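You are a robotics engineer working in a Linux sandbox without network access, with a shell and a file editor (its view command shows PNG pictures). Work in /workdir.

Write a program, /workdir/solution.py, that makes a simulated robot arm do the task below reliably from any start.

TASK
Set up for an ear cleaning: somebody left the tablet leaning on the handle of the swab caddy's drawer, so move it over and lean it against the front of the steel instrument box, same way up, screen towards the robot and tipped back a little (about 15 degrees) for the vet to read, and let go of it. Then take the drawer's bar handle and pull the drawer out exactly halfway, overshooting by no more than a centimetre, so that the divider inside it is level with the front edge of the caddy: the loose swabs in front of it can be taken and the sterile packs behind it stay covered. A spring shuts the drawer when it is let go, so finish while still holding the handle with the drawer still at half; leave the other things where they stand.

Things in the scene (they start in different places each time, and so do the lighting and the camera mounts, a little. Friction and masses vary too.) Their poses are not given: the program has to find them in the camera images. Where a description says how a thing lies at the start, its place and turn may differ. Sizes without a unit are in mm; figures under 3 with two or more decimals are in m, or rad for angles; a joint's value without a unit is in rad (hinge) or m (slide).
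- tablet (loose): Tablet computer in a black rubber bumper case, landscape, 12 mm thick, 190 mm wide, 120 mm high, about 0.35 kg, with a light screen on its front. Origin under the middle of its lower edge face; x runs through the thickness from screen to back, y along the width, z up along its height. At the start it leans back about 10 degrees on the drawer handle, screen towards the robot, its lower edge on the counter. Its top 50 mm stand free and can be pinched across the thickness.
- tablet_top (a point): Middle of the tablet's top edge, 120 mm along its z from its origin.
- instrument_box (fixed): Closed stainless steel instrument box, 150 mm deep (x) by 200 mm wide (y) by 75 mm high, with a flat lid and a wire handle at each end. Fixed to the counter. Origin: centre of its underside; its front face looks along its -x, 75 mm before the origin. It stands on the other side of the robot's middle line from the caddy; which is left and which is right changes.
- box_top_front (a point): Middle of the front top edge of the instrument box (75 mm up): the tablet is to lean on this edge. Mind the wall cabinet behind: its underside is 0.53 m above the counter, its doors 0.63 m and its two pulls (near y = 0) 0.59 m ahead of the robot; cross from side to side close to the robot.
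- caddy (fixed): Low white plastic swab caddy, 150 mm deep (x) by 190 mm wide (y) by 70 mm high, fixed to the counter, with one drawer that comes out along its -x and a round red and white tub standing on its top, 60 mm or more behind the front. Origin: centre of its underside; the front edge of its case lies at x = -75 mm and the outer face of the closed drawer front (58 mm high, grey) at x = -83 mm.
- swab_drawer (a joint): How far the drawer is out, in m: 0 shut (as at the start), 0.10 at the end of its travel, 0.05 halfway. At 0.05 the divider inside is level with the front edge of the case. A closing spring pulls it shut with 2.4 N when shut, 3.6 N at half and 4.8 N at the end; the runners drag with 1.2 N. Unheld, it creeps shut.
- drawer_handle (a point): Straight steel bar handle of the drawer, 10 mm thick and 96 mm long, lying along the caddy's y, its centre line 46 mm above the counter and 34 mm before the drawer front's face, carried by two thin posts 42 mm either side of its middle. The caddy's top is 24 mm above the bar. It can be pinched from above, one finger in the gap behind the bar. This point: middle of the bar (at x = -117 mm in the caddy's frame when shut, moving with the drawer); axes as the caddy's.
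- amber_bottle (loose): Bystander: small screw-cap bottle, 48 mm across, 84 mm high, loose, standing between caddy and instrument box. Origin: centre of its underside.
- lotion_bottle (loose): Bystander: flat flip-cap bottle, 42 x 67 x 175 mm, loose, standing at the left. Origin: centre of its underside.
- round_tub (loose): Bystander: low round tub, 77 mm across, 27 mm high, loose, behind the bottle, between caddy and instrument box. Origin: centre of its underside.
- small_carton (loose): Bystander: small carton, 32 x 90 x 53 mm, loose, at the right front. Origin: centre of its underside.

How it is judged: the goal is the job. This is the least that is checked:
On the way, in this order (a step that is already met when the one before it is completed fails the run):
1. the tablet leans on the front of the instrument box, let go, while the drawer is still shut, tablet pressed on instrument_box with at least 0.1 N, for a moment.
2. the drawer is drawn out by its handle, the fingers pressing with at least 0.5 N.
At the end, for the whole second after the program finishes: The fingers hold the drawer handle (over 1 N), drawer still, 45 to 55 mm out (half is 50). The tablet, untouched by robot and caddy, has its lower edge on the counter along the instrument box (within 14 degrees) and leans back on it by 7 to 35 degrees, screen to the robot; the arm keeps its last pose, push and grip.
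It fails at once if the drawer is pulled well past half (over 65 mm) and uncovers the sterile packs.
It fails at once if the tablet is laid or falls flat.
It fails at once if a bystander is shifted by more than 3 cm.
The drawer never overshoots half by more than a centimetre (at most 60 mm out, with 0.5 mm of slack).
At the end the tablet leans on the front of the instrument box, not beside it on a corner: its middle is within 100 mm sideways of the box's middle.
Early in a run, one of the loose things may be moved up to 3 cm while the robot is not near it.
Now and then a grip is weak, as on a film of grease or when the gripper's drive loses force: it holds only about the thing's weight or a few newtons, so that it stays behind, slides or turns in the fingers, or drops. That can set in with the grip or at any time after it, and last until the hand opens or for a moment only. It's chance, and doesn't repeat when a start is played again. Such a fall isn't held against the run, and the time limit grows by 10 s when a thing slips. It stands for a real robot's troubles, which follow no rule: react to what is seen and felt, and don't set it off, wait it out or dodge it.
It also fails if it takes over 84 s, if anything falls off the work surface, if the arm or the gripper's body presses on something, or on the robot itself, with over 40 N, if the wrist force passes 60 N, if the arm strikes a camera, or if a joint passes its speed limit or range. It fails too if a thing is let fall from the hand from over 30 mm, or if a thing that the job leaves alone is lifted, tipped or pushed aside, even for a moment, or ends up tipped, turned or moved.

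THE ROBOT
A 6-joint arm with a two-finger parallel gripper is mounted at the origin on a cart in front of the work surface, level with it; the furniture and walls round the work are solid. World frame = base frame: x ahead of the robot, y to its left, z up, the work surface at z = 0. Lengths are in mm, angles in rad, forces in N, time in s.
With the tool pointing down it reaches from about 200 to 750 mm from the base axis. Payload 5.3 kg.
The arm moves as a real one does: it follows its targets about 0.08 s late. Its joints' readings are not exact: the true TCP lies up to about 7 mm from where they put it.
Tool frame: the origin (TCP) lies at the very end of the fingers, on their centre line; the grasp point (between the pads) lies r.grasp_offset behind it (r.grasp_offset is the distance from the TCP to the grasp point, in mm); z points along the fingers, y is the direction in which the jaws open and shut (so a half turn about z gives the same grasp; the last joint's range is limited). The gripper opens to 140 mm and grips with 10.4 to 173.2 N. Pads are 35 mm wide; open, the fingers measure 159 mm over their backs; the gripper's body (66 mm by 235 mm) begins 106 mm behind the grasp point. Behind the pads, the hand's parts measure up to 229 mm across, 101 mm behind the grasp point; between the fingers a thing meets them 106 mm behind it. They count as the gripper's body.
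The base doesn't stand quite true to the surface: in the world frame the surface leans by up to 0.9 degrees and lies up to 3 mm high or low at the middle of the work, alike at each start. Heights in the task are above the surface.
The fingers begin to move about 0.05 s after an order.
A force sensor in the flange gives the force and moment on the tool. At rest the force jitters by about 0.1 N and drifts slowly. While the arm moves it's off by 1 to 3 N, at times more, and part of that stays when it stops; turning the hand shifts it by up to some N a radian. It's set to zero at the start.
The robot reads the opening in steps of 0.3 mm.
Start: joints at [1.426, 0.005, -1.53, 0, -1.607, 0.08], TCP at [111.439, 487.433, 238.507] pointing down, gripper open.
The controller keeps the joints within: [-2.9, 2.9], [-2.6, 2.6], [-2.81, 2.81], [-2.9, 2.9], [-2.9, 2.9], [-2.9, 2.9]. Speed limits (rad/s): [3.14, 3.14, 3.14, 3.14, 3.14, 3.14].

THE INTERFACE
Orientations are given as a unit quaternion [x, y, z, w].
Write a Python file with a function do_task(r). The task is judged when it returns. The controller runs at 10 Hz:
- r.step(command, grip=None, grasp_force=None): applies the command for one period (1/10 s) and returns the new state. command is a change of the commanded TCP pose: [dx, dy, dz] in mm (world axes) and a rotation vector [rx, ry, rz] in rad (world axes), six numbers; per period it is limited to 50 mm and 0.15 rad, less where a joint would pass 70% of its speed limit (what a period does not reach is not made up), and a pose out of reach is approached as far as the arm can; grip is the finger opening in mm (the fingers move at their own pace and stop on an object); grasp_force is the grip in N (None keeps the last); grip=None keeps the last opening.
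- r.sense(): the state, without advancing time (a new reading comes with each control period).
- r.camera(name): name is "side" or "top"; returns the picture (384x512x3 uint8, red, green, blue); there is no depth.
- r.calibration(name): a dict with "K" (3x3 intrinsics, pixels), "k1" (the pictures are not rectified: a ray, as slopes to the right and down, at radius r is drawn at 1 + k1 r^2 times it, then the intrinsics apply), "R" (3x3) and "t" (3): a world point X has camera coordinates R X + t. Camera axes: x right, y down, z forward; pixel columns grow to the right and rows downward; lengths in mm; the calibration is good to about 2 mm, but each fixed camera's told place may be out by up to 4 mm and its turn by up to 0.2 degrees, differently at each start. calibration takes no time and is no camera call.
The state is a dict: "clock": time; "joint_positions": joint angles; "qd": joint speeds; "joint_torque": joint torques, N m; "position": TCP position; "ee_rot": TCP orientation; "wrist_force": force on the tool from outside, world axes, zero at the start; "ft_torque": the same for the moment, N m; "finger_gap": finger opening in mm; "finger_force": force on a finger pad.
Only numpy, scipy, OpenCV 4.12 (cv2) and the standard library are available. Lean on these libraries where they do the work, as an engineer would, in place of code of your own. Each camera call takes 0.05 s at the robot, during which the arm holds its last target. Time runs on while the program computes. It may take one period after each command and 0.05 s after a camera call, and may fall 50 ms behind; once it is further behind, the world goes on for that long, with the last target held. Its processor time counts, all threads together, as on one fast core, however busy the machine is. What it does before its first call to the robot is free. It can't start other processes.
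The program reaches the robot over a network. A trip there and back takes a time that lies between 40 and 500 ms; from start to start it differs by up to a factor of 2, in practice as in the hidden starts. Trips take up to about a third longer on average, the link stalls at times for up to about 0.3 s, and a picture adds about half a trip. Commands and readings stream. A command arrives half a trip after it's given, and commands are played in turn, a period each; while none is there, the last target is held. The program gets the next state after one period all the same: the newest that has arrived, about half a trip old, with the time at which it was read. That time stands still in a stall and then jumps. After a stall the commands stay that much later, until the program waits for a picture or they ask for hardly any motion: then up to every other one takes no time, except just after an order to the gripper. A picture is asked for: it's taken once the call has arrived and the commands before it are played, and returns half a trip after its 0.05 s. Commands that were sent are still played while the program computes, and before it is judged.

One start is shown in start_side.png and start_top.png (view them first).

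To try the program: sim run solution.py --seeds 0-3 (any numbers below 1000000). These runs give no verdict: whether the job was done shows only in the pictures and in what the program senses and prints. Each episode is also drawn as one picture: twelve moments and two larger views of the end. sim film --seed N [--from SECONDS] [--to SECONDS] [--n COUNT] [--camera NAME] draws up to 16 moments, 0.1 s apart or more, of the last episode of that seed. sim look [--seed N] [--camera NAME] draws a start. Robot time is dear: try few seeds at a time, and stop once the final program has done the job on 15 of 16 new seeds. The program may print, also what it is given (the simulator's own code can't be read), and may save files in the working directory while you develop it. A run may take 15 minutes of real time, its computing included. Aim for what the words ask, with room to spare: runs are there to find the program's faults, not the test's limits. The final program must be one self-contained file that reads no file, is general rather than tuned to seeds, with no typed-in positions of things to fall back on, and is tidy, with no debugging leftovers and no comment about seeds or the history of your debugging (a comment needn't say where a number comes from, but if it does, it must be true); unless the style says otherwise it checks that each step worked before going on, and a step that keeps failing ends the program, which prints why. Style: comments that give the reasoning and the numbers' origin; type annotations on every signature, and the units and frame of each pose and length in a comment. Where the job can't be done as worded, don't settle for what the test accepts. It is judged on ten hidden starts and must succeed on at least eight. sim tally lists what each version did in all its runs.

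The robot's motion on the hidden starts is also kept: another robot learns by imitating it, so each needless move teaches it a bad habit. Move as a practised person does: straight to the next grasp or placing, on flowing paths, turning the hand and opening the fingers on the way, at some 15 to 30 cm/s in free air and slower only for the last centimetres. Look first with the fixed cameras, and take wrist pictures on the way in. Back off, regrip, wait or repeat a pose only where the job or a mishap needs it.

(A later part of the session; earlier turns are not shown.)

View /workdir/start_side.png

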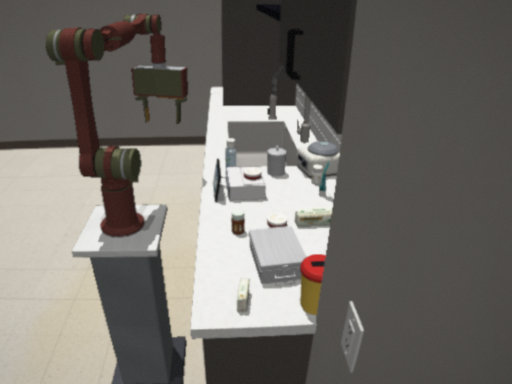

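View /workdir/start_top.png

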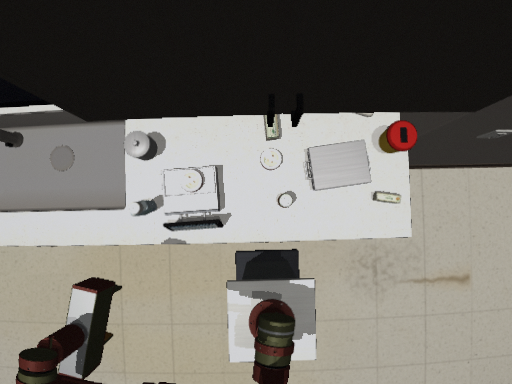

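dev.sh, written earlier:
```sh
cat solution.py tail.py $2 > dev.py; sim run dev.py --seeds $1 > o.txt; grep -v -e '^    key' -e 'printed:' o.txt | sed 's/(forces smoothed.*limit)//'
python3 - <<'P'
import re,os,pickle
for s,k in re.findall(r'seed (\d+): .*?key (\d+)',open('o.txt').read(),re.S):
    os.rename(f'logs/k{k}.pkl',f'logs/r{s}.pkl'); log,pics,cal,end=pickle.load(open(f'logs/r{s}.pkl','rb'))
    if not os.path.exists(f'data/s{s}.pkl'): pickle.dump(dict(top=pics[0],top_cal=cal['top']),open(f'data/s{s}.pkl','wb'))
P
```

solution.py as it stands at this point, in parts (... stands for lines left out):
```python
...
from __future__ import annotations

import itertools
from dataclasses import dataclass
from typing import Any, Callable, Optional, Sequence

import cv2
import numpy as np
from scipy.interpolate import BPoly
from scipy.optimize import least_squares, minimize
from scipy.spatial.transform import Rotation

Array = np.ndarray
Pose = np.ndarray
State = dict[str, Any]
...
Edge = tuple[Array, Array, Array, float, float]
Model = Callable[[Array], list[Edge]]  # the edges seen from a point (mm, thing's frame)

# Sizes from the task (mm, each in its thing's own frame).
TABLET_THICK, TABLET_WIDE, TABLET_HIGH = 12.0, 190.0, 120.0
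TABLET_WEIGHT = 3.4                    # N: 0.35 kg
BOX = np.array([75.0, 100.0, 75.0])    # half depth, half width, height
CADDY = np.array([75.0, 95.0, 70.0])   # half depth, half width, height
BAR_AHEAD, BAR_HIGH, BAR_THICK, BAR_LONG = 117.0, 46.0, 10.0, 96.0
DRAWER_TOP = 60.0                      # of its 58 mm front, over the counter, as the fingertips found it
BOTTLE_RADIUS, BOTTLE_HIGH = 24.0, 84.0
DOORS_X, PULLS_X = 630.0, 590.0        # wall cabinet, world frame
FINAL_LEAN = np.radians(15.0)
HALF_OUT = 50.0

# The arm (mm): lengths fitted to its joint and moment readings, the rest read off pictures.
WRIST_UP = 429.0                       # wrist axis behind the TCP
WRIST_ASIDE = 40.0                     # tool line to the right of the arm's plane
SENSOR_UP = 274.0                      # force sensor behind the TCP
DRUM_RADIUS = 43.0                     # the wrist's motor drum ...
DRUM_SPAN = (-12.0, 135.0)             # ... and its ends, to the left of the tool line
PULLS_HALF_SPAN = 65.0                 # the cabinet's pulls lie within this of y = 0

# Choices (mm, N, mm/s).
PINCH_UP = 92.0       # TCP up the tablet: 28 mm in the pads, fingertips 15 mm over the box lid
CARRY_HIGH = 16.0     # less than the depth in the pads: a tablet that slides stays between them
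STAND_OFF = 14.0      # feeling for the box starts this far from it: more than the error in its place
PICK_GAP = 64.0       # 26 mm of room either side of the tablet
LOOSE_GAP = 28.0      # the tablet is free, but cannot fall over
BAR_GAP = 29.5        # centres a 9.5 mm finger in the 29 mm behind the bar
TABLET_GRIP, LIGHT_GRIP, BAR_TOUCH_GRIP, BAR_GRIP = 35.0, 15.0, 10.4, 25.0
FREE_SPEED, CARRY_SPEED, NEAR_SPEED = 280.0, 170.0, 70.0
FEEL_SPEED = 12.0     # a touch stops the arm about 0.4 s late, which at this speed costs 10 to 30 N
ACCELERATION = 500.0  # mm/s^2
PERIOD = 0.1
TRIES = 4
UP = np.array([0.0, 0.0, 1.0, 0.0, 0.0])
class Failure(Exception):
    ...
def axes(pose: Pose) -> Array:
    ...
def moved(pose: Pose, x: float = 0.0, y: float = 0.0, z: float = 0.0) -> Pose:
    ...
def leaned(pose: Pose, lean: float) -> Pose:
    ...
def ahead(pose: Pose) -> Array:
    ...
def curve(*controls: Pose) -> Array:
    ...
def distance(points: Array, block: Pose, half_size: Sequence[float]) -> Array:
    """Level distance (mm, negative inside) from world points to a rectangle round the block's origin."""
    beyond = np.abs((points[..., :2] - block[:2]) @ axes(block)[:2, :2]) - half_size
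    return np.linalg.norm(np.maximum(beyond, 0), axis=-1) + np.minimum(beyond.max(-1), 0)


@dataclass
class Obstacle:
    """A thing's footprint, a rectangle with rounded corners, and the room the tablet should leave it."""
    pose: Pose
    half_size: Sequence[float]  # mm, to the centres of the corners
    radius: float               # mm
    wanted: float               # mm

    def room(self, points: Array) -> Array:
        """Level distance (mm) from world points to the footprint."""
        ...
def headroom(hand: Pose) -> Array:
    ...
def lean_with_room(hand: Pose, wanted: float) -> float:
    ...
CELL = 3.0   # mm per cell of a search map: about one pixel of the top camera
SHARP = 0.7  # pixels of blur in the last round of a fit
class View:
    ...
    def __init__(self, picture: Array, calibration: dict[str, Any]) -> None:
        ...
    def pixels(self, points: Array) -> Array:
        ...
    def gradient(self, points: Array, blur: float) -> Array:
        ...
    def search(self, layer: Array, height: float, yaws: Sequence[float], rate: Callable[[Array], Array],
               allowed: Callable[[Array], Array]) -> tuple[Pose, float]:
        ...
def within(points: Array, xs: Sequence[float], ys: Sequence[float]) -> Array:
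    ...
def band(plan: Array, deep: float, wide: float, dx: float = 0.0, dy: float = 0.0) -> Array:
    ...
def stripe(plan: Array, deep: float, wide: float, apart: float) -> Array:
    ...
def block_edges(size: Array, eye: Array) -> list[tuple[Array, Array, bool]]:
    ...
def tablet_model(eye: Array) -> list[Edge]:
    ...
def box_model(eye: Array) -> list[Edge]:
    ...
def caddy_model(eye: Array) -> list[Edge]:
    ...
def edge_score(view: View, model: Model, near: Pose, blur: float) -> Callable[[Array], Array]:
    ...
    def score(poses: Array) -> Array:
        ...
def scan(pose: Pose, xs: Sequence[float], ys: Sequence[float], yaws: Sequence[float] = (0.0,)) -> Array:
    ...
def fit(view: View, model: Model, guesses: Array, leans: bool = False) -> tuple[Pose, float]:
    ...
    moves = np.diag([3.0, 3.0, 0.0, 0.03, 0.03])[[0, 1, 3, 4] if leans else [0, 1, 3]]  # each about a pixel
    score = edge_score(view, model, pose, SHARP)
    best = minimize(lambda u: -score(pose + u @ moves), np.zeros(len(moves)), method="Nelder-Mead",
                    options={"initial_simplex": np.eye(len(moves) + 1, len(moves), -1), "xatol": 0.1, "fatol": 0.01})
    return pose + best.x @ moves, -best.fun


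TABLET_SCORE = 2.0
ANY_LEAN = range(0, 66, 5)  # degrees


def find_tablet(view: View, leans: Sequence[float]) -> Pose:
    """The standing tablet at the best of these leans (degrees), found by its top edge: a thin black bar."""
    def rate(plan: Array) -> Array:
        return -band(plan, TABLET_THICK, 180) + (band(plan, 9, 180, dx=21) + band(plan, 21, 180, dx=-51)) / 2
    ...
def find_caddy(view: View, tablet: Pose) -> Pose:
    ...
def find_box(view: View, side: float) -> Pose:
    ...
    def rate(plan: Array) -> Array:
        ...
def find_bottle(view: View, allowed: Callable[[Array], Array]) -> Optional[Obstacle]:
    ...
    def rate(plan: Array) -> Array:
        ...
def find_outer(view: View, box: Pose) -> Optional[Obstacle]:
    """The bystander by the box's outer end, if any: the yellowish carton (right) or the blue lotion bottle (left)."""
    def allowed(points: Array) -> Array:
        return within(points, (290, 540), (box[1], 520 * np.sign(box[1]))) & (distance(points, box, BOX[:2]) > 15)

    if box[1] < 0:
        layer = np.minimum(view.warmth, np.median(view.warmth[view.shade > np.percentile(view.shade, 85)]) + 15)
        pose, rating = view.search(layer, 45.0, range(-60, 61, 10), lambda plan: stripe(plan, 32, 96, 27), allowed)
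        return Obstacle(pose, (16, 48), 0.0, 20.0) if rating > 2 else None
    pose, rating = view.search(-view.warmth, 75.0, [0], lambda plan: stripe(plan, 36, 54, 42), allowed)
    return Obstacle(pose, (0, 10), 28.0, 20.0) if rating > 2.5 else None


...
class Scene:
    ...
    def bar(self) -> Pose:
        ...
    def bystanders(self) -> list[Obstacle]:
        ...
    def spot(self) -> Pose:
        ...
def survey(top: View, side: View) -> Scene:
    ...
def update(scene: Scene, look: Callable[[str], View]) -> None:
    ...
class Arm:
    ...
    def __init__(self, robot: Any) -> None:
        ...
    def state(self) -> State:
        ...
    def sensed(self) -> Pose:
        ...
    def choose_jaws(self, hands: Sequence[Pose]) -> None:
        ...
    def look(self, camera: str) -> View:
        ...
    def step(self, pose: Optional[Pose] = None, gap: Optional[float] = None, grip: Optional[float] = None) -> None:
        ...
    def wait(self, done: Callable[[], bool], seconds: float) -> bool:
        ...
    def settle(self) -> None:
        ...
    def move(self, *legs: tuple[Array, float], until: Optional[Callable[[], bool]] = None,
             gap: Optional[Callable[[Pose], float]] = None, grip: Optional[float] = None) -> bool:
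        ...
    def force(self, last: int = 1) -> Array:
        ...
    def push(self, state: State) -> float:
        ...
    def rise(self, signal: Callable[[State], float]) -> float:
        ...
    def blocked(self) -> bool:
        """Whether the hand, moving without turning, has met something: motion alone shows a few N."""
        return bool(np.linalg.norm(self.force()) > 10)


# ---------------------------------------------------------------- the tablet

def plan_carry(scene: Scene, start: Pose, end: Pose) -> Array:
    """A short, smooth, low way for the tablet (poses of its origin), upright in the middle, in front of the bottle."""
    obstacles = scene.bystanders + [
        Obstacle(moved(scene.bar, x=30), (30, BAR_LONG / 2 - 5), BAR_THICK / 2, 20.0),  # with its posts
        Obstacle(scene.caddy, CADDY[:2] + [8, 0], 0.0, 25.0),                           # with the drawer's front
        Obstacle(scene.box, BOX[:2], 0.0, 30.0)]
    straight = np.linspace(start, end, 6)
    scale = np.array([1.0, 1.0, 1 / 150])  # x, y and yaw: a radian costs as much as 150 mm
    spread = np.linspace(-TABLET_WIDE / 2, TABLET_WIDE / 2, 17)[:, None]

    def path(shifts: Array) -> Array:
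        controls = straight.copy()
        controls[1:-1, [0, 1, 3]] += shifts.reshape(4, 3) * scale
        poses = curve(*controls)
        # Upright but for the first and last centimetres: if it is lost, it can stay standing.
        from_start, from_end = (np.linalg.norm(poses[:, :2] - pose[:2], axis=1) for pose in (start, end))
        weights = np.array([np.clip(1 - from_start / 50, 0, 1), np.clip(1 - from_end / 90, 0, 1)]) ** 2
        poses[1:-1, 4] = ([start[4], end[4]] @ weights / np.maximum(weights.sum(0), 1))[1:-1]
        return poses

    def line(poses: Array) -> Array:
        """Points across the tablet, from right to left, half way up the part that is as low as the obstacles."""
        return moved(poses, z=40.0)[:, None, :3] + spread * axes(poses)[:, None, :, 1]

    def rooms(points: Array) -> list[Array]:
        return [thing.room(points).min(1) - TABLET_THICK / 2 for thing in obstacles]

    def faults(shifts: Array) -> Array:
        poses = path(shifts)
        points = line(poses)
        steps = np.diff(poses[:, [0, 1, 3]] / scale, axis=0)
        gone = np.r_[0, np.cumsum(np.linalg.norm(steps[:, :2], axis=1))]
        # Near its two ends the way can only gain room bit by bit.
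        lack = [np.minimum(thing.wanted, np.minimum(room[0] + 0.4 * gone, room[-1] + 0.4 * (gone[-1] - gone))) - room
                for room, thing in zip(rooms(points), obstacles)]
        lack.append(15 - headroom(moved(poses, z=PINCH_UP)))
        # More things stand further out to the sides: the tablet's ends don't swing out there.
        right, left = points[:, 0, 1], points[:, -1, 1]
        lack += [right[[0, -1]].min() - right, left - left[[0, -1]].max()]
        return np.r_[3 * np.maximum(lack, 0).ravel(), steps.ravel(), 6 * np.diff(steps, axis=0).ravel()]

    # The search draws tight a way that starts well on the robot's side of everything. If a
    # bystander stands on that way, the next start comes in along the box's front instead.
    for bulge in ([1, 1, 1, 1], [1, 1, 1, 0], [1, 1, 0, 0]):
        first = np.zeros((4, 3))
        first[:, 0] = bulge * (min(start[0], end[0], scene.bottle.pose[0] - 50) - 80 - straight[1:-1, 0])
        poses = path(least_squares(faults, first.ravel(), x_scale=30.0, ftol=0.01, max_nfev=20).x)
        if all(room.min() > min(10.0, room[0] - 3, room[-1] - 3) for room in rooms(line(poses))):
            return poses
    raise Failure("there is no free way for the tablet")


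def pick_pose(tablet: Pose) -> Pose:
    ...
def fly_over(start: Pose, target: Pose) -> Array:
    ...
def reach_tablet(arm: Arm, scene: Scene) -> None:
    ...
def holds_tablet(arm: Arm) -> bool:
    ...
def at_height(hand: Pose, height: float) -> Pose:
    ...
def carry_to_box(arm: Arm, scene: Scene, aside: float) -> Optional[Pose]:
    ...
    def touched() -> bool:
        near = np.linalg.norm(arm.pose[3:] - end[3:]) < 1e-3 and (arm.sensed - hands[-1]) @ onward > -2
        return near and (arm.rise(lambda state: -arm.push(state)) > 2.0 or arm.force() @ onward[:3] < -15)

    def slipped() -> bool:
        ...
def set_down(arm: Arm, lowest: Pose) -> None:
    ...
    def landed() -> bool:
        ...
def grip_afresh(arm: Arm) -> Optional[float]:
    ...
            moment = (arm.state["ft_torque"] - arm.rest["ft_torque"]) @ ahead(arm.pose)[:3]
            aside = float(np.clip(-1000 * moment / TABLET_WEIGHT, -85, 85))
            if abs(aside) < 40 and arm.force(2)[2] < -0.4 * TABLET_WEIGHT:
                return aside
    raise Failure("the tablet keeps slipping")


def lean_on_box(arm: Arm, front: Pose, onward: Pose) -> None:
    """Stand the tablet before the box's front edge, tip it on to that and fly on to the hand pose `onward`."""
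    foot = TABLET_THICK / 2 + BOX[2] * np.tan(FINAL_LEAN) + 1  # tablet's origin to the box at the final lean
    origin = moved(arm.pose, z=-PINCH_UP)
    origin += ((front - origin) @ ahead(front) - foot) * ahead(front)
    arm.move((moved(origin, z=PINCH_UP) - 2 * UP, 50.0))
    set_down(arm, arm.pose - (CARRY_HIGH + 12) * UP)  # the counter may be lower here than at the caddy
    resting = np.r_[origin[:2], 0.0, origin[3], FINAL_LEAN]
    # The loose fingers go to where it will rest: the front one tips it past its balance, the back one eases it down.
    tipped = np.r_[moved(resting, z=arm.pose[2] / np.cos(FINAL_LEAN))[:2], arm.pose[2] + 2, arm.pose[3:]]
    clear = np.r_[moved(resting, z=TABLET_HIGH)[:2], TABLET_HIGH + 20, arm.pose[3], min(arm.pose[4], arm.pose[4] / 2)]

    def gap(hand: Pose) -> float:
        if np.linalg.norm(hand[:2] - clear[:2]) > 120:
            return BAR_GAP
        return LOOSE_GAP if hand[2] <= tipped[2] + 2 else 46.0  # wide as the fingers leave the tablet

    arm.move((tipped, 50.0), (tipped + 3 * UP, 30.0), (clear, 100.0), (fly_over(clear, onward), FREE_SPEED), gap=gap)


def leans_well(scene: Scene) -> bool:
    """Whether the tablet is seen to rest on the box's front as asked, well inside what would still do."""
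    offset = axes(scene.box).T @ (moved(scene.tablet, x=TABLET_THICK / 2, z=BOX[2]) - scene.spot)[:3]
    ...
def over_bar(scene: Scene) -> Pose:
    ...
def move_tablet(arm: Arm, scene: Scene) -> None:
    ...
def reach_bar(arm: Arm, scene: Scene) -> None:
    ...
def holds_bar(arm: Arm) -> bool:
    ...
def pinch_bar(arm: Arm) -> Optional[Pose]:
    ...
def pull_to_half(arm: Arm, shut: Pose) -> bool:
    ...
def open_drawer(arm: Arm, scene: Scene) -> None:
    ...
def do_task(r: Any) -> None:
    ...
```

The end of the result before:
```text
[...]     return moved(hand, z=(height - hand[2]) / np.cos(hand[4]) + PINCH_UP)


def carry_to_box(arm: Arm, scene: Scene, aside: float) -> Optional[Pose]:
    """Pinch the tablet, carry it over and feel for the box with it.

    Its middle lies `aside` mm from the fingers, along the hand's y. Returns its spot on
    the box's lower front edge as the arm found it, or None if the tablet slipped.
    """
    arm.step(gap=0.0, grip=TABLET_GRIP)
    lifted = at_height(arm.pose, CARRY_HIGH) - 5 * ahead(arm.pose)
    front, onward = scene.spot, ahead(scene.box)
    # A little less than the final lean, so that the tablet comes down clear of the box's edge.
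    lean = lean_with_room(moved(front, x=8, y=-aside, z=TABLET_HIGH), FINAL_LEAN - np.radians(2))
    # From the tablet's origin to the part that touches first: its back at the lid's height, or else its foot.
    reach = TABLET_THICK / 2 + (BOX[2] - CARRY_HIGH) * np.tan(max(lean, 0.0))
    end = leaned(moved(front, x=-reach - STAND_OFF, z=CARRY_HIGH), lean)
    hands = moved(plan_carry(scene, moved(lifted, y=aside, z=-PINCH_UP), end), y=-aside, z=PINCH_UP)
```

```bash
cd /workdir && python3 - <<'E'
s=open('solution.py').read()
s=s.replace("DRAWER_TOP = 60.0                      # of its 58 mm front, over the counter, as the fingertips found it\n","")
s=s.replace("""HALF_OUT = 50.0

""","""HALF_OUT = 50.0

DRAWER_TOP = 60.0                      # mm over the counter: the drawer's 58 mm front, as the fingertips found it

""")
s=s.replace("TABLET_SCORE = 2.0\n","# This and the other least scores and ratings lie below what the real things got in trial pictures.\nTABLET_SCORE = 2.0\n")
s=s.replace('''def lean_on_box(arm: Arm, front: Pose, onward: Pose) -> None:
    """Stand the tablet before the box's front edge, tip it on to that and fly on to the hand pose `onward`."""''','''def lean_on_box(arm: Arm, front: Pose, goal: Pose) -> None:
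    """Stand the tablet before the box's front edge, tip it on to that and fly on to the hand pose `goal`."""''')
s=s.replace("(fly_over(clear, onward), FREE_SPEED)","(fly_over(clear, goal), FREE_SPEED)")
open('solution.py','w').write(s)
E
sim run solution.py --seeds 200-203; sim tally | tail -3
```

```text
seed 200: ran (23.42 s, 0.18 s of it while the program computed)
  peaks (forces smoothed over 0.04 s; joint_speed as a share of its limit): {'wrist_N': 24.03, 'joint_speed': 0.25}
  printed:
    tablet: leans 13.9 deg, turned 0.4 deg, 4.6 mm off the box's edge, -2 mm off its spot
    drawer: held 48.6 mm out against 4.6 N
seed 201: ran (24.27 s, 0.2 s of it while the program computed)
  peaks (forces smoothed over 0.04 s; joint_speed as a share of its limit): {'wrist_N': 26.43, 'joint_speed': 0.24}
  printed:
    tablet: leans 13.8 deg, turned 0.7 deg, -4.3 mm off the box's edge, -2 mm off its spot
    drawer: held 50.0 mm out against 4.6 N
seed 202: ran (25.62 s, 0.17 s of it while the program computed)
  peaks (forces smoothed over 0.04 s; joint_speed as a share of its limit): {'wrist_N': 30.91, 'joint_speed': 0.33}
  printed:
    tablet: leans 13.5 deg, turned 0.2 deg, 5.1 mm off the box's edge, -1 mm off its spot
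    drawer: held 49.6 mm out against 4.3 N
seed 203: ran (5.55 s, 0.32 s of it while the program computed)
  peaks (forces smoothed over 0.04 s; joint_speed as a share of its limit): {'wrist_N': 1.67, 'joint_speed': 0.3}
  printed:
    stopped: there is no free way for the tablet
seed 200 drawn, picture: /workdir/pics/film_36_200.png
seed 201 drawn, picture: /workdir/pics/film_36_201.png
seed 202 drawn, picture: /workdir/pics/film_36_202.png
seed 203 drawn, picture: /workdir/pics/film_36_203.png
4 run
version 13, dev.py: 1 runs, on seeds 7; peak wrist force 60 N, highest fall 0 mm, largest shift of a thing to be left alone 0 mm
version 14, dev.py: 1 runs, on seeds 7; peak wrist force 34 N, highest fall 0 mm, largest shift of a thing to be left alone 0 mm
version 15, solution.py as it stands: 4 runs, on seeds 200-203; peak wrist force 31 N, highest fall 0 mm, largest shift of a thing to be left alone 0 mm
```

View /workdir/pics/film_36_203.png

View /workdir/pics/film_36_200.png

```bash
cd /workdir && cat dev.sh tail.py t3.py; ls; ls pics | head -30
```

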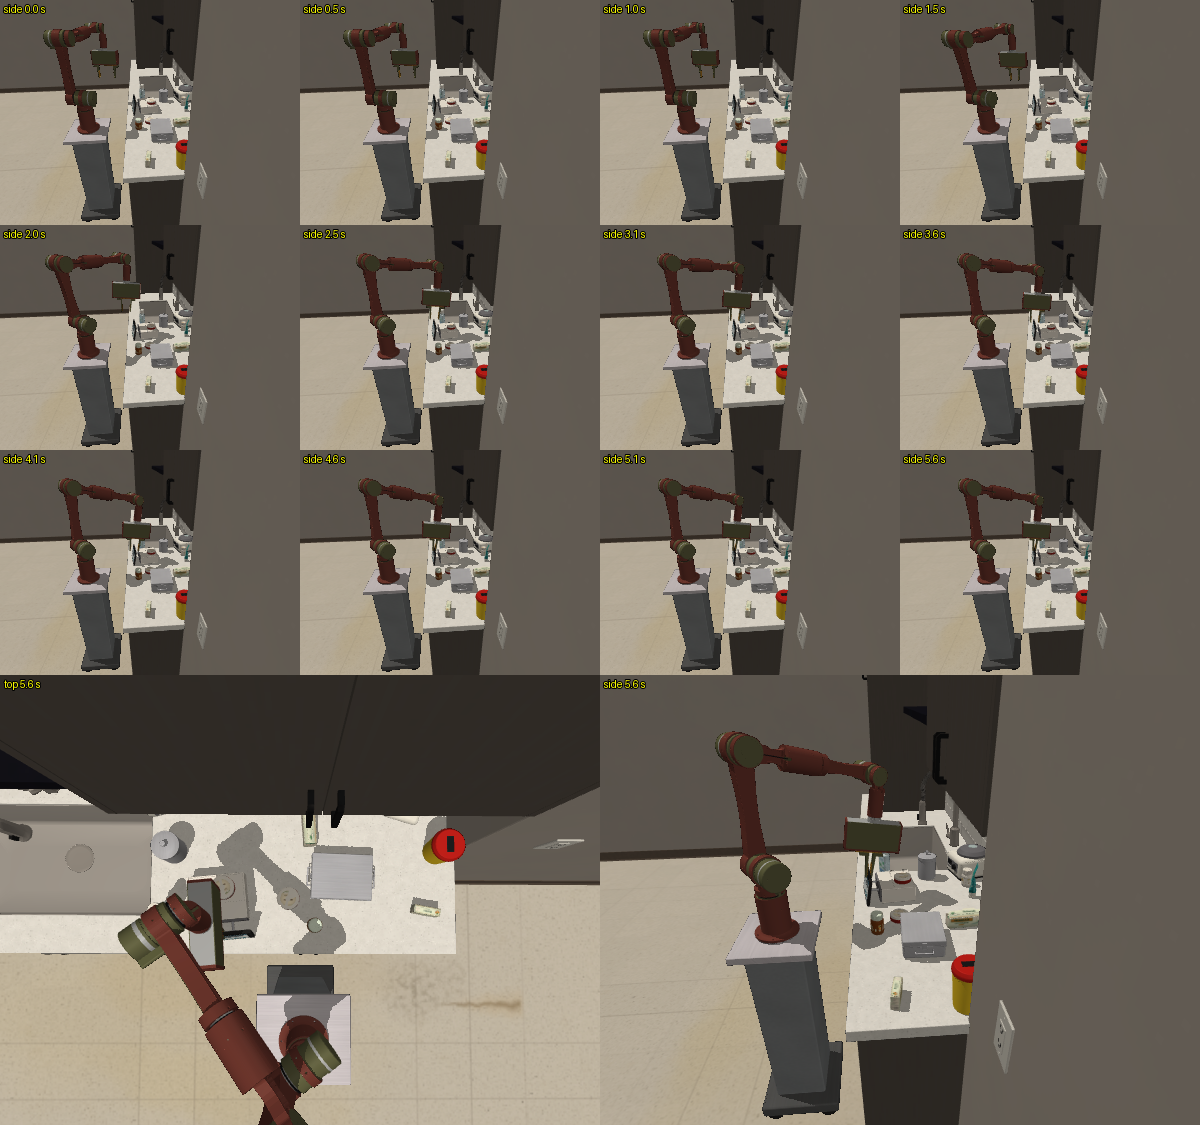

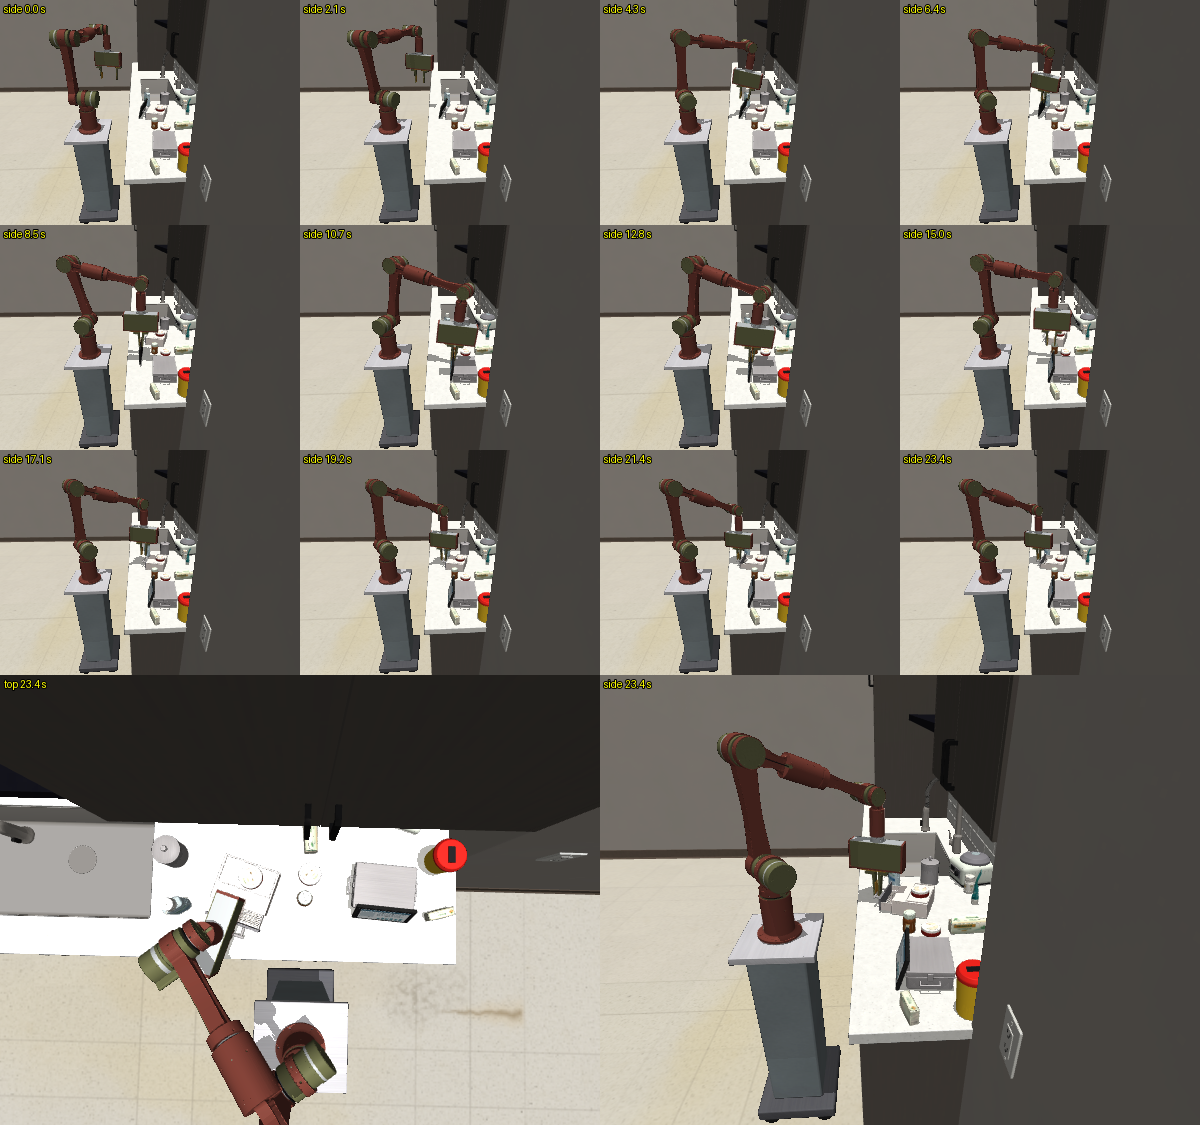

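```text
cat solution.py tail.py $2 > dev.py; sim run dev.py --seeds $1 > o.txt; grep -v -e '^    key' -e 'printed:' o.txt | sed 's/(forces smoothed.*limit)//'
python3 - <<'P'
import re,os,pickle
for s,k in re.findall(r'seed (\d+): .*?key (\d+)',open('o.txt').read(),re.S):
    os.rename(f'logs/k{k}.pkl',f'logs/r{s}.pkl'); log,pics,cal,end=pickle.load(open(f'logs/r{s}.pkl','rb'))
    if not os.path.exists(f'data/s{s}.pkl'): pickle.dump(dict(top=pics[0],top_cal=cal['top']),open(f'data/s{s}.pkl','wb'))
P

_task=do_task
class Proxy:
    def __init__(s,r): s.r=r; s.log=[]; s.pics=[]; s.p=r.sense()['position'].copy(); s.grasp_offset=r.grasp_offset; s.g=None; s.fake=None; s.n=0
    def sense(s): return s.r.sense()
    def calibration(s,n): return s.r.calibration(n)
    def camera(s,n):
        im=s.r.camera(n); s.pics.append(im); return im
    def step(s,c,g=None,f=None):
        import sys
        fr=sys._getframe(1); names=[]
        while fr.f_code.co_name!='do_task': names.append(fr.f_code.co_name); fr=fr.f_back
        tag=[n for n in names if n not in('step','move','wait','settle')][0]
        if FAKE: g=FAKE(s,tag,g)
        st=s.r.step(c,g,f); s.p=s.p+c[:3]; s.log.append((tag,s.p,g,st)); return st
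FAKE=None
def do_task(r):
    import pickle
    p=Proxy(r)
    try: _task(p)
    finally:
        pickle.dump((p.log,),open('/workdir/logs/rlast.pkl','wb'))
        for i in range(8): p.log.append(('end',p.p,None,r.step(np.zeros(6))))
        cal={c:r.calibration(c) for c in('top','side')}; k=int(abs(cal['top']['t'][0])*1000); print('key',k)
        pickle.dump((p.log,p.pics,cal,{c:r.camera(c) for c in cal}),open(f'/workdir/logs/k{k}.pkl','wb'))
import solution as S, pickle,numpy as np,cv2,glob
from solution import *
np.set_printoptions(precision=1,suppress=True,linewidth=200)
D=lambda x:np.r_[x[:2],np.degrees(x[3:])]
rec=[]
_s=View.search
def ss(self,*a): r=_s(self,*a); rec.append(r[1]); return r
View.search=ss
_f=S.fit
def ff(*a,**k): r=_f(*a,**k); rec.append(r[1]); return r
S.fit=ff
cal=pickle.load(open('data/s4.pkl','rb'))['top_cal']; ims=[];R=[];PP=[]
import time
for f in sorted(glob.glob('looks/*.png'))+[f'data/s{i}.pkl' for i in range(12)]:
    if f[0]=='d': d=pickle.load(open(f,'rb')); im0=d['top'][:,:,::-1].copy(); cal=d['top_cal']
    else: im0=cv2.imread(f)
    t0=time.time(); v=View(im0[:,:,::-1].copy(),cal); rec.clear()
    try:
        sc=survey(v,v); R.append(rec[:]+[time.time()-t0]); print(f[5:9],np.array(R[-1]),D(sc.tablet),D(sc.caddy)[:3],(sc.caddy-sc.tablet)[:3]@axes(sc.caddy)[:,:2],'spot %.0f'%((sc.spot-sc.box)[:3]@axes(sc.box)[:,1])); PP.append(0); PP[-1]=(np.r_[D(sc.tablet),D(sc.box)[:3],sc.bottle.pose[:2],(sc.caddy-sc.tablet)[:3]@axes(sc.caddy)[:,:2]])
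        hand=pick_pose(sc.tablet); front=sc.spot
        lean = lean_with_room(moved(front, x=8, z=TABLET_HIGH), FINAL_LEAN - np.radians(2))
        end=leaned(moved(front,x=-6-59*np.tan(max(lean,0))-14,z=16),lean)
        P=plan_carry(sc,moved(at_height(hand,16)-5*ahead(hand),z=-92),end)
        home=np.array([111,487,238,-.225,0]); clear=leaned(moved(front,x=5,z=140),min(lean,lean/2))
        h=[headroom(x).min() for x in(fly_over(home,moved(hand,z=50)),moved(P,z=92),fly_over(clear,over_bar(sc)))]
        if min(h)<14: print('HEAD',f,np.array(h),headroom(fly_over(clear,over_bar(sc)))[::3],headroom(fly_over(home,moved(hand,z=50)))[-9:])
        PP[-1]=np.r_[PP[-1],h,P[:,0].min(),np.degrees([hand[4],lean])]
    except Failure as e: print(f,e,np.array(rec)); continue
    im=cv2.resize(im0[100:260,110:420],None,fx=1.3,fy=1.3,interpolation=2)
    px=lambda p:tuple(((v.pixels(p[:3])-[110,100]+.5)*1.3).astype(int).tolist())
    for p in P[::4]: cv2.line(im,px(moved(p,y=95)),px(moved(p,y=-95)),(255,0,0),1)
    cv2.circle(im,px(sc.bottle.pose+84*UP),9,(0,0,255),1); cv2.putText(im,f[6:9],(5,12),0,.5,(0,255,255))
    for o,sz in((sc.box,BOX),(sc.caddy,CADDY)): cv2.polylines(im,[np.array([px(moved(o,a*sz[0],b*sz[1],sz[2])) for a,b in((1,1),(1,-1),(-1,-1),(-1,1))])],1,(0,160,0))
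    if sc.outer:
        o=sc.outer.pose; sz=np.array(sc.outer.half_size)+sc.outer.radius; cv2.polylines(im,[np.array([px(moved(o,a*sz[0],b*sz[1],50)) for a,b in((1,1),(1,-1),(-1,-1),(-1,1))])],1,(255,0,255))
    cv2.polylines(im,[np.array([px(moved(sc.tablet,a,b,c)) for a,b,c in((-6,95,0),(-6,-95,0),(6,-95,120),(6,95,120))])],1,(0,255,255))
    ims.append(im)
print(np.min(R,0),np.max(R,0));print(np.min([p for p in PP if len(p)>12],0),'\n',np.max([p for p in PP if len(p)>12],0))
while len(ims)%12: ims.append(ims[0]*0)
for k in(0,1): cv2.imwrite(f'pics/e{k}.png',np.vstack([np.hstack(ims[i:i+6]) for i in range(k*len(ims)//2,(k+1)*len(ims)//2,6)]))
data
dev.py
dev.sh
ev.py
exp.py
exp_tail.py
f1.py
f2.py
f3.py
f4.py
fakeA.py
grab.py
k1.py
k2.py
l1.py
logs
looks
o.txt
per.py
pics
show.py
sides
solution.py
st.py
start_side.png
start_top.png
t1.py
t2.py
t3.py
tail.py
v2.py
view.py
e.png
e0.png
e1.png
f0.png
f1.png
film_13_0.png
film_14_8.png
film_15_1.png
film_19_1.png
film_19_2.png
film_19_3.png
film_19_4.png
film_20_5.png
film_21_6.png
film_22_134.png
film_23_141.png
film_24_155.png
film_25_146.png
film_26_129.png
film_27_7.png
film_28_11.png
film_29_7.png
film_30_10.png
film_31_7.png
film_32_7.png
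film_36_200.png
film_36_201.png
film_36_202.png
film_36_203.png
look_1.png
```

```bash
cd /workdir && sim look --seed 203 --camera top; ls looks | head -3; ls -t pics | head -3; python3 -c "
import cv2;print(cv2.imread('looks/'+__import__('os').listdir('looks')[0]).shape)"
```

```text
picture: /workdir/pics/look_123.png
100.png
101.png
102.png
look_123.png
film_36_203.png
film_36_202.png
(384, 512, 3)
```

```bash
cd /workdir && python3 -c "
import cv2;im=cv2.imread('pics/look_123.png');print(im.shape)
cv2.imwrite('pics/e.png',cv2.resize(im[100:260,110:420],None,fx=4,fy=4,interpolation=2))"; cp pics/look_123.png looks/203.png; python3 t3.py | grep -A1 -e 203 -e '^\['
```

View /workdir/pics/e.png

```text
(384, 512, 3)
/203 [170.9   5.7   2.8   1.3   1.5   6.2   7.6   0.6] [371.4 264.7   3.4  10. ] [506.1 284.8   3.2] [135.6  12.5] spot 0
looks/203.png there is no free way for the tablet [170.9   5.7   2.8   1.3   1.5   6.2   7.6]
s0.p [137.9   5.7   2.4   1.3   1.6   7.    7.3   0.7] [361.6 300.8 -24.3  10. ] [482.7 236.2 -24.4] [137.   -8.9] spot 0
--
[72.7  3.5  1.5  1.2  0.9  5.4  3.4  0.5] [184.4   6.7   3.    1.4   2.7   7.5  16.7   0.7]
[ 328.1 -314.2  -36.2   10.   447.6 -332.3  -16.8  413.5  -79.5  134.6  -20.5   12.    12.    10.4  308.1    3.3   -6. ] 
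 [490.1 336.6  36.8  10.  615.4 327.3  16.1 539.5 124.5 137.6  23.1 151.6  77.1  98.4 451.    8.3  13. ]
```

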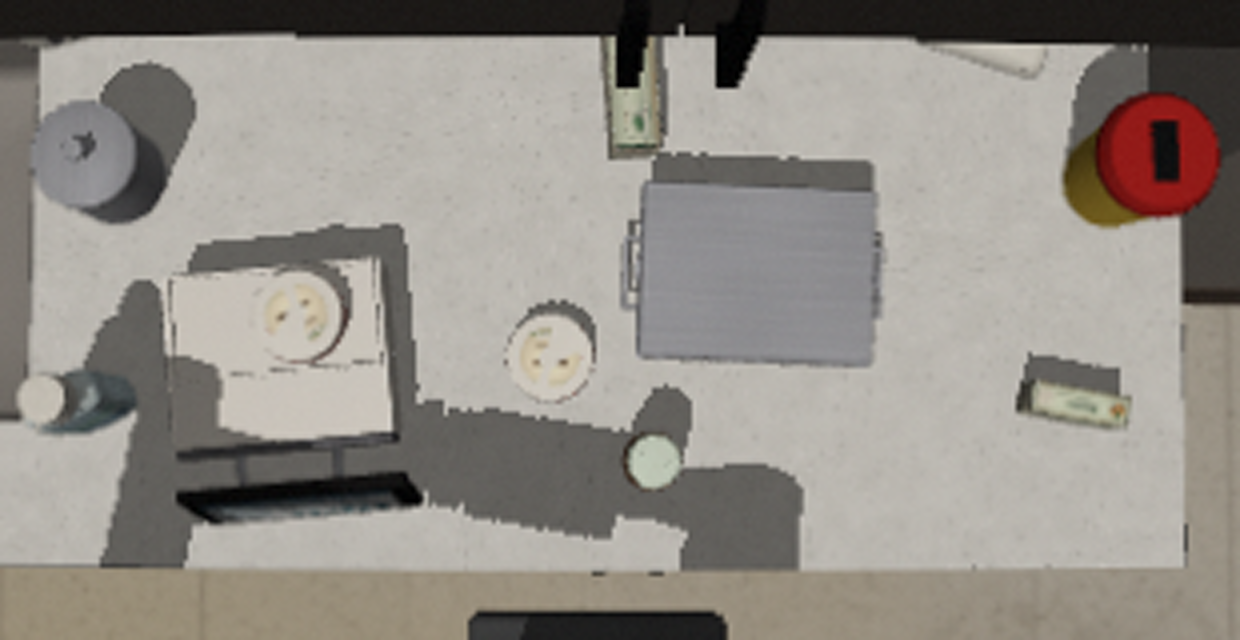

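```bash
cd /workdir && for s in $(seq 300 379); do p=$(sim look --seed $s --camera top | sed 's/picture: //'); cp $p looks/$s.png; done
cat > t4.py <<'E'
import pickle,glob,cv2,numpy as np
from solution import *
cal=pickle.load(open('data/s4.pkl','rb'))['top_cal']; out={}
for f in sorted(glob.glob('looks/*.png')):
    v=View(cv2.imread(f)[:,:,::-1].copy(),cal)
    try:
        sc=survey(v,v); sc.side=None; out[f[6:9]]=sc
    except Failure as e: print(f,e)
pickle.dump(out,open('scenes.pkl','wb'))
E
python3 t4.py
cat > t5.py <<'E'
import pickle,copy,time,sys,numpy as np
from solution import *
np.set_printoptions(precision=1,suppress=True,linewidth=200)
S=pickle.load(open('scenes.pkl','rb')); rng=np.random.default_rng(0)
def plan(sc):
    hand=pick_pose(sc.tablet); front=sc.spot
    lean = lean_with_room(moved(front, x=8, z=TABLET_HIGH), FINAL_LEAN - np.radians(2))
    end=leaned(moved(front,x=-6-59*np.tan(max(lean,0))-14,z=16),lean)
    return plan_carry(sc,moved(at_height(hand,16)-5*ahead(hand),z=-92),end)
def rooms(sc,P):
    pts=moved(P,z=40.)[:,None,:3]+np.linspace(-95,95,39)[:,None]*axes(P)[:,None,:,1]
    return [t.room(pts).min()-6 for t in sc.bystanders]+[99]*(2-len(sc.bystanders))
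if __name__=='__main__':
  for mode in('asis','bottle','outer'):
    R=[];bad=[]
    for k,s0 in S.items():
      for rep in range(1 if mode=='asis' else 2):
        sc=copy.deepcopy(s0); a=rng.uniform(0,6.28); d=30*np.array([np.cos(a),np.sin(a)])
        if mode=='bottle': sc.bottle.pose[:2]+=d
        if mode=='outer':
            if not sc.outer: continue
            sc.outer.pose[:2]+=d
        rel=lambda o:(o.pose-sc.box)[:2]@axes(sc.box)[:2,:2] if o else None
        t=time.process_time()
        try:
            P=plan(sc); r=rooms(sc,P); sp=(sc.spot-sc.box)[:3]@axes(sc.box)[:,1]
            R.append(r+[time.process_time()-t,P[:,0].min(),abs(sp),headroom(moved(P,z=92)).min()])
            if min(r)<12 or abs(sp)>70: print(mode,k,'room',np.array(r),'spot %.0f'%sp,rel(sc.bottle),rel(sc.outer))
        except Failure as e: print(mode,k,e,rel(sc.bottle),rel(sc.outer)); bad.append(k)
    print(mode,len(R),'ok',len(bad),'bad',np.min(R,0),np.median(R,0),np.max(R,0))
E
python3 t5.py
```

```text
asis 106 room [85.  11.3] spot -10 [   0.9 -241.9] [-94.5 139.3]
asis 134 room [34.4 -9.8] spot -85 [ -70.6 -308.3] [-118.1   34.7]
asis 155 room [120.9  -8.3] spot 85 [129.8 288.7] [-119.9  -45.8]
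asis 203 there is no free way for the tablet [-157.5   85.4] [ -94.8 -276.8]
asis 312 room [79.7 19. ] spot 85 [ -6.9 503.5] [-147.5  -65.2]
asis 320 room [ 5.2 12.7] spot -80 [ -78.  -202.8] [-127.3   61.2]
asis 351 there is no free way for the tablet [-52.9 159.7] [-146.3  -36.1]
asis 371 room [96.7 19.2] spot 75 [ 33.5 213.2] [-148.3  -75.5]
asis 379 room [46.7 21.8] spot 85 [-28.5 208.8] [-136.4  -52.2]
asis 139 ok 2 bad [  5.2  -9.8   0.1 294.3   0.   12. ] [ 36.   68.7   0.2 374.7   0.   40.5] [120.9 196.9   0.5 451.   85.   86.5]
bottle 106 room [70.8 11.3] spot -10 [ -10.  -269.9] [-94.5 139.3]
bottle 106 room [75.6 11.3] spot -10 [ -10.5 -214.2] [-94.5 139.3]
bottle 134 room [37.2 -9.8] spot -85 [ -73.8 -338.1] [-118.1   34.7]
bottle 134 room [41.1 -9.8] spot -85 [ -55.5 -282.3] [-118.1   34.7]
bottle 155 room [96.1 -8.3] spot 85 [120.4 317.2] [-119.9  -45.8]
bottle 155 room [147.9  -8.3] spot 85 [159.2 282.8] [-119.9  -45.8]
bottle 156 room [ -3.4 112.1] spot -0 [ -59.8 -214.8] [-15.2 224.9]
bottle 312 room [83.7 19. ] spot 85 [ -4.7 473.6] [-147.5  -65.2]
bottle 312 room [53.1 19. ] spot 85 [-34.5 491.6] [-147.5  -65.2]
bottle 320 room [21.2 16.7] spot -85 [ -90.1 -230.3] [-127.3   61.2]
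bottle 320 room [ 4.6 12.7] spot -80 [-107.  -210.6] [-127.3   61.2]
bottle 351 there is no free way for the tablet [-22.9 159.8] [-146.3  -36.1]
bottle 351 there is no free way for the tablet [-80.6 148.2] [-146.3  -36.1]
bottle 359 room [  4.  145.2] spot 0 [-89.8 249.3] [ -42.  -288.9]
bottle 371 room [126.7  19.2] spot 75 [ 62.1 204.1] [-148.3  -75.5]
bottle 371 room [92.5 19.2] spot 75 [ 38.1 242.8] [-148.3  -75.5]
bottle 379 room [60.5 21.8] spot 85 [-21.3 237.9] [-136.4  -52.2]
bottle 379 room [43.4 21.8] spot 85 [-26.2 178.9] [-136.4  -52.2]
bottle 280 ok 2 bad [ -3.4  -9.8   0.1 268.5   0.   12. ] [ 40.2  67.9   0.2 373.1   0.   40.5] [147.9 196.9   0.6 459.9  85.   86.5]
outer 134 room [34.8 17.4] spot -85 [ -70.6 -308.3] [-126.    63.7]
outer 134 room [40.2 15.1] spot -85 [ -70.6 -308.3] [-147.4   28.2]
outer 139 room [39.4 11.7] spot 5 [-115.5  356.1] [ -92.4 -155.4]
outer 155 room [122.5 -13.5] spot 85 [129.8 288.7] [-117.   -15.9]
outer 155 room [120.9 -19.2] spot 85 [129.8 288.7] [-99.  -24.2]
outer 203 there is no free way for the tablet [-157.5   85.4] [-118.5 -295.2]
outer 203 there is no free way for the tablet [-157.5   85.4] [ -98.  -306.6]
outer 301 room [40.  11.8] spot -10 [ -45.2 -236.3] [-93.5 139.6]
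outer 310 room [56.  11.5] spot 20 [-32.1 275.9] [ -88.5 -140.1]
outer 312 room [79.7  0.6] spot 85 [ -6.9 503.5] [-117.6  -62. ]
outer 320 room [ 1.4 -5.6] spot -85 [ -78.  -202.8] [-123.9   31.4]
outer 351 there is no free way for the tablet [-52.9 159.7] [-131.9   -9.8]
outer 351 room [30.7 11.4] spot -5 [-52.9 159.7] [-155.4   -7.5]
outer 361 room [48.4 19.1] spot 85 [-79.3 340.3] [-137.5  -39.6]
outer 275 ok 3 bad [  1.4 -19.2   0.1 295.9   0.   12. ] [ 36.2  70.3   0.2 373.2   0.   40.5] [122.5 208.    0.6 451.   85.   86.5]
```

```bash
cd /workdir && cp solution.py v15.py && python3 - <<'E'
s=open('solution.py').read()
def rep(a,b):
    global s
    assert s.count(a)==1,a
    s=s.replace(a,b)
rep("from scipy.interpolate import BPoly","from scipy.interpolate import BPoly, make_interp_spline")
rep("""    wanted: float               # mm

""","""    wanted: float               # mm
    tall: bool = False          # higher than the amber bottle: the tablet is never lifted over it

""")
rep("Obstacle(pose, (0, 10), 28.0, 20.0) if","Obstacle(pose, (0, 10), 28.0, 20.0, tall=True) if")
rep('''def plan_carry(scene: Scene, start: Pose, end: Pose) -> Array:
    """A short, smooth, low way for the tablet (poses of its origin), upright in the middle, in front of the bottle."""
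    obstacles = scene.bystanders + [
''','''def level_way(scene: Scene, bystanders: list[Obstacle], start: Pose, end: Pose) -> Optional[Array]:
    """A short, smooth, level way for the tablet (poses of its origin) in front of the bottle, or None."""
    obstacles = bystanders + [
''')
rep('''        if all(room.min() > min(10.0, room[0] - 3, room[-1] - 3) for room in rooms(line(poses))):
            return poses
    raise Failure("there is no free way for the tablet")
''','''        if all(room.min() > min(15.0, room[0] - 3, room[-1] - 3) for room in rooms(line(poses))):
            return poses
    return None


def plan_carry(scene: Scene, start: Pose, end: Pose) -> Array:
    """The tablet's way (poses of its origin): low, where a slip does no harm, unless bystanders bar that."""
    def ease(share: Array) -> Array:
        return np.sin(np.pi / 2 * np.clip(share, 0, 1)) ** 2

    poses = level_way(scene, scene.bystanders, start, end)
    if poses is not None:
        return poses
    poses = level_way(scene, [thing for thing in scene.bystanders if thing.tall], start, end)
    if poses is None:
        raise Failure("there is no free way for the tablet")
    # Up, across 20 mm above the amber bottle and down; the three parts overlap a little, which rounds the corners.
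    share = np.linspace(0, 1, 80)
    across = make_interp_spline(np.linspace(0, 1, len(poses)), poses, k=1)(ease((share - 0.15) / 0.7))
    return across + np.outer(ease(4 * share) * ease(4 - 4 * share), (BOTTLE_HIGH + 20 - CARRY_HIGH) * UP)
''')
rep('''        near = np.linalg.norm(arm.pose[3:] - end[3:]) < 1e-3 and (arm.sensed - hands[-1]) @ onward > -2
''','''        beyond = arm.sensed - hands[-1]
        near = np.linalg.norm(beyond[3:]) < 1e-3 and beyond @ onward > -2 and beyond[2] < 4
''')
open('solution.py','w').write(s)
E
python3 - <<'E'
s=open('/workdir/t5.py').read()
s=s.replace("return [t.room(pts).min()-6 for t in sc.bystanders]","return [np.where(P[:,2:3]<h,t.room(pts),200).min()-6 for t,h in zip(sc.bystanders,(94,200 if sc.box[1]>0 else 63))]")
s=s.replace("if min(r)<12 or abs(sp)>70: print(mode,k,","if min(r)<15 or abs(sp)>70 or len(P)>40: print(mode,k,'OVER' if len(P)>40 else '',")
open('/workdir/t5.py','w').write(s)
E
python3 t5.py
```

```text
asis 106  room [85.  11.3] spot -10 [   0.9 -241.9] [-94.5 139.3]
asis 134  room [34.4 -9.8] spot -85 [ -70.6 -308.3] [-118.1   34.7]
asis 146  room [34.3 13.2] spot -0 [-70.9 211.7] [-113.3 -162.4]
asis 148  room [34.9 14.9] spot 0 [   6.5 -299. ] [-76.  146.5]
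asis 155  room [120.9  -8.3] spot 85 [129.8 288.7] [-119.9  -45.8]
asis 203 OVER room [ 30.2 126.8] spot 0 [-157.5   85.4] [ -94.8 -276.8]
asis 306  room [68.8 14.5] spot -35 [  24.2 -270.2] [-121.9  114. ]
asis 310  room [63.1 12.4] spot 10 [-32.1 275.9] [-116.4 -151. ]
asis 312  room [79.7 19. ] spot 85 [ -6.9 503.5] [-147.5  -65.2]
asis 320  room [ 5.2 12.7] spot -80 [ -78.  -202.8] [-127.3   61.2]
asis 326  room [34.2 14. ] spot -0 [-92.9 404.2] [ -75.2 -162.1]
asis 346  room [107.2  14.2] spot 10 [ 33.6 243.4] [-115.1 -152.3]
asis 351 OVER room [47.2 12. ] spot -0 [-52.9 159.7] [-146.3  -36.1]
asis 371  room [96.7 19.2] spot 75 [ 33.5 213.2] [-148.3  -75.5]
asis 372  room [53.6 14.1] spot -20 [  -1.6 -237.1] [-106.   132.6]
asis 379  room [46.7 21.8] spot 85 [-28.5 208.8] [-136.4  -52.2]
asis 141 ok 0 bad [  5.2  -9.8   0.1 294.3   0.   12. ] [ 36.   68.7   0.2 373.5   0.   40.5] [120.9 196.9   1.  451.   85.   86.5]
bottle 106  room [70.8 11.3] spot -10 [ -10.  -269.9] [-94.5 139.3]
bottle 106  room [75.6 11.3] spot -10 [ -10.5 -214.2] [-94.5 139.3]
bottle 134  room [37.2 -9.8] spot -85 [ -73.8 -338.1] [-118.1   34.7]
bottle 134  room [41.1 -9.8] spot -85 [ -55.5 -282.3] [-118.1   34.7]
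bottle 136  room [ 13.8 155.5] spot -20 [-84.8 116.8] [ -24.3 -313.8]
bottle 146  room [34.4 13.2] spot -0 [-67.8 181.9] [-113.3 -162.4]
bottle 146  room [53.7 13.2] spot -0 [-43.8 224.5] [-113.3 -162.4]
bottle 148  room [39.4 14.9] spot 0 [  22.4 -324.4] [-76.  146.5]
bottle 148  room [34.1 14.9] spot 0 [ -23.3 -302.7] [-76.  146.5]
bottle 155  room [96.1 -8.3] spot 85 [120.4 317.2] [-119.9  -45.8]
bottle 155  room [147.9  -8.3] spot 85 [159.2 282.8] [-119.9  -45.8]
bottle 156  room [ -3.4 112.1] spot -0 [ -59.8 -214.8] [-15.2 224.9]
bottle 300  room [ 12.  118.8] spot 25 [ -94.8 -111.8] [-38.6 270.6]
bottle 300  room [ 14.9 121.3] spot 20 [-119.4 -116.4] [-38.6 270.6]
bottle 306  room [98.8 14.5] spot -35 [  53.4 -263.6] [-121.9  114. ]
bottle 306  room [87.3 14.5] spot -35 [  48.2 -288.2] [-121.9  114. ]
bottle 310  room [35.5 12.4] spot 10 [-61.1 283.6] [-116.4 -151. ]
bottle 310  room [79.3 12.4] spot 10 [-15.  251.2] [-116.4 -151. ]
bottle 312  room [83.7 19. ] spot 85 [ -4.7 473.6] [-147.5  -65.2]
bottle 312  room [53.1 19. ] spot 85 [-34.5 491.6] [-147.5  -65.2]
bottle 320  room [21.2 16.7] spot -85 [ -90.1 -230.3] [-127.3   61.2]
bottle 320  room [ 4.6 12.7] spot -80 [-107.  -210.6] [-127.3   61.2]
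bottle 326  room [38.6 14. ] spot -0 [-71.4 425.1] [ -75.2 -162.1]
bottle 326  room [33.8 14. ] spot -0 [-98.4 374.7] [ -75.2 -162.1]
bottle 346  room [98.  14.2] spot 10 [ 28.9 273. ] [-115.1 -152.3]
bottle 346  room [97.8 14.2] spot 10 [ 20.6 216.4] [-115.1 -152.3]
bottle 351 OVER room [68.8 12. ] spot -0 [-22.9 159.8] [-146.3  -36.1]
bottle 351 OVER room [22.8 12. ] spot -0 [-80.6 148.2] [-146.3  -36.1]
bottle 359  room [  4.  145.2] spot 0 [-89.8 249.3] [ -42.  -288.9]
bottle 371  room [126.7  19.2] spot 75 [ 62.1 204.1] [-148.3  -75.5]
bottle 371  room [92.5 19.2] spot 75 [ 38.1 242.8] [-148.3  -75.5]
bottle 372  room [68.7 14.1] spot -20 [  18.8 -259.1] [-106.   132.6]
bottle 372  room [66.6 14.1] spot -20 [   5.5 -208. ] [-106.   132.6]
bottle 379  room [60.5 21.8] spot 85 [-21.3 237.9] [-136.4  -52.2]
bottle 379  room [43.4 21.8] spot 85 [-26.2 178.9] [-136.4  -52.2]
bottle 282 ok 0 bad [ -3.4  -9.8   0.1 268.5   0.   12. ] [ 40.2  65.8   0.2 372.2   0.   40.6] [147.9 196.9   1.1 459.9  85.   86.5]
outer 101  room [36.3 14.5] spot -20 [ -32.3 -280.1] [-106.5  133. ]
outer 101  room [34.2 13.1] spot -35 [ -32.3 -280.1] [-89.  115.5]
outer 102  room [34.2 13.3] spot 5 [-109.1  253. ] [ -68.2 -151.5]
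outer 106  room [80.3 14.4] spot -20 [   0.9 -241.9] [-122.5  128.6]
outer 107  room [47.5 14.6] spot -0 [  9.5 190.6] [ -98.8 -163.9]
outer 134  room [34.8 17.4] spot -85 [ -70.6 -308.3] [-126.    63.7]
outer 134  room [40.2 15.1] spot -85 [ -70.6 -308.3] [-147.4   28.2]
outer 138  room [33.4 14. ] spot 15 [-122.3  315.1] [ -76.3 -146.8]
outer 139  room [39.4 11.7] spot 5 [-115.5  356.1] [ -92.4 -155.4]
outer 155  room [122.5 -13.5] spot 85 [129.8 288.7] [-117.   -15.9]
outer 155  room [120.9 -19.2] spot 85 [129.8 288.7] [-99.  -24.2]
outer 203 OVER room [ 30.2 147.5] spot 0 [-157.5   85.4] [-118.5 -295.2]
outer 203 OVER room [ 30.2 156.8] spot 0 [-157.5   85.4] [ -98.  -306.6]
outer 301  room [40.  11.8] spot -10 [ -45.2 -236.3] [-93.5 139.6]
outer 310  room [56.  11.5] spot 20 [-32.1 275.9] [ -88.5 -140.1]
outer 312  room [79.7  0.6] spot 85 [ -6.9 503.5] [-117.6  -62. ]
outer 320  room [ 1.4 -5.6] spot -85 [ -78.  -202.8] [-123.9   31.4]
outer 326  room [34.4 15. ] spot 30 [-92.9 404.2] [ -86.7 -134.3]
outer 344  room [39.5 12.8] spot -0 [-122.1  241.6] [ -83.  -161.4]
outer 344  room [39.5 12.2] spot -0 [-122.1  241.6] [ -93.7 -161.2]
outer 351 OVER room [122.2   4.2] spot -85 [-52.9 159.7] [-131.9   -9.8]
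outer 351 OVER room [51.1 21.1] spot -5 [-52.9 159.7] [-155.4   -7.5]
outer 358  room [52.7 12.7] spot 0 [-40.2 264.6] [ -77.4 -161.2]
outer 361  room [48.4 19.1] spot 85 [-79.3 340.3] [-137.5  -39.6]
outer 362  room [74.3 14.3] spot 0 [ 26.  264.8] [-108.  -165.3]
outer 375  room [72.3 14.4] spot 55 [ -5.8 232.9] [-118.8 -106.3]
outer 377  room [77.  14.5] spot 10 [-20.9 220.6] [ -88.9 -153. ]
outer 278 ok 0 bad [  1.4 -19.2   0.1 295.9   0.   12. ] [ 36.2  70.6   0.2 373.1   0.   40.5] [122.5 208.    1.3 451.   85.   86.5]
```

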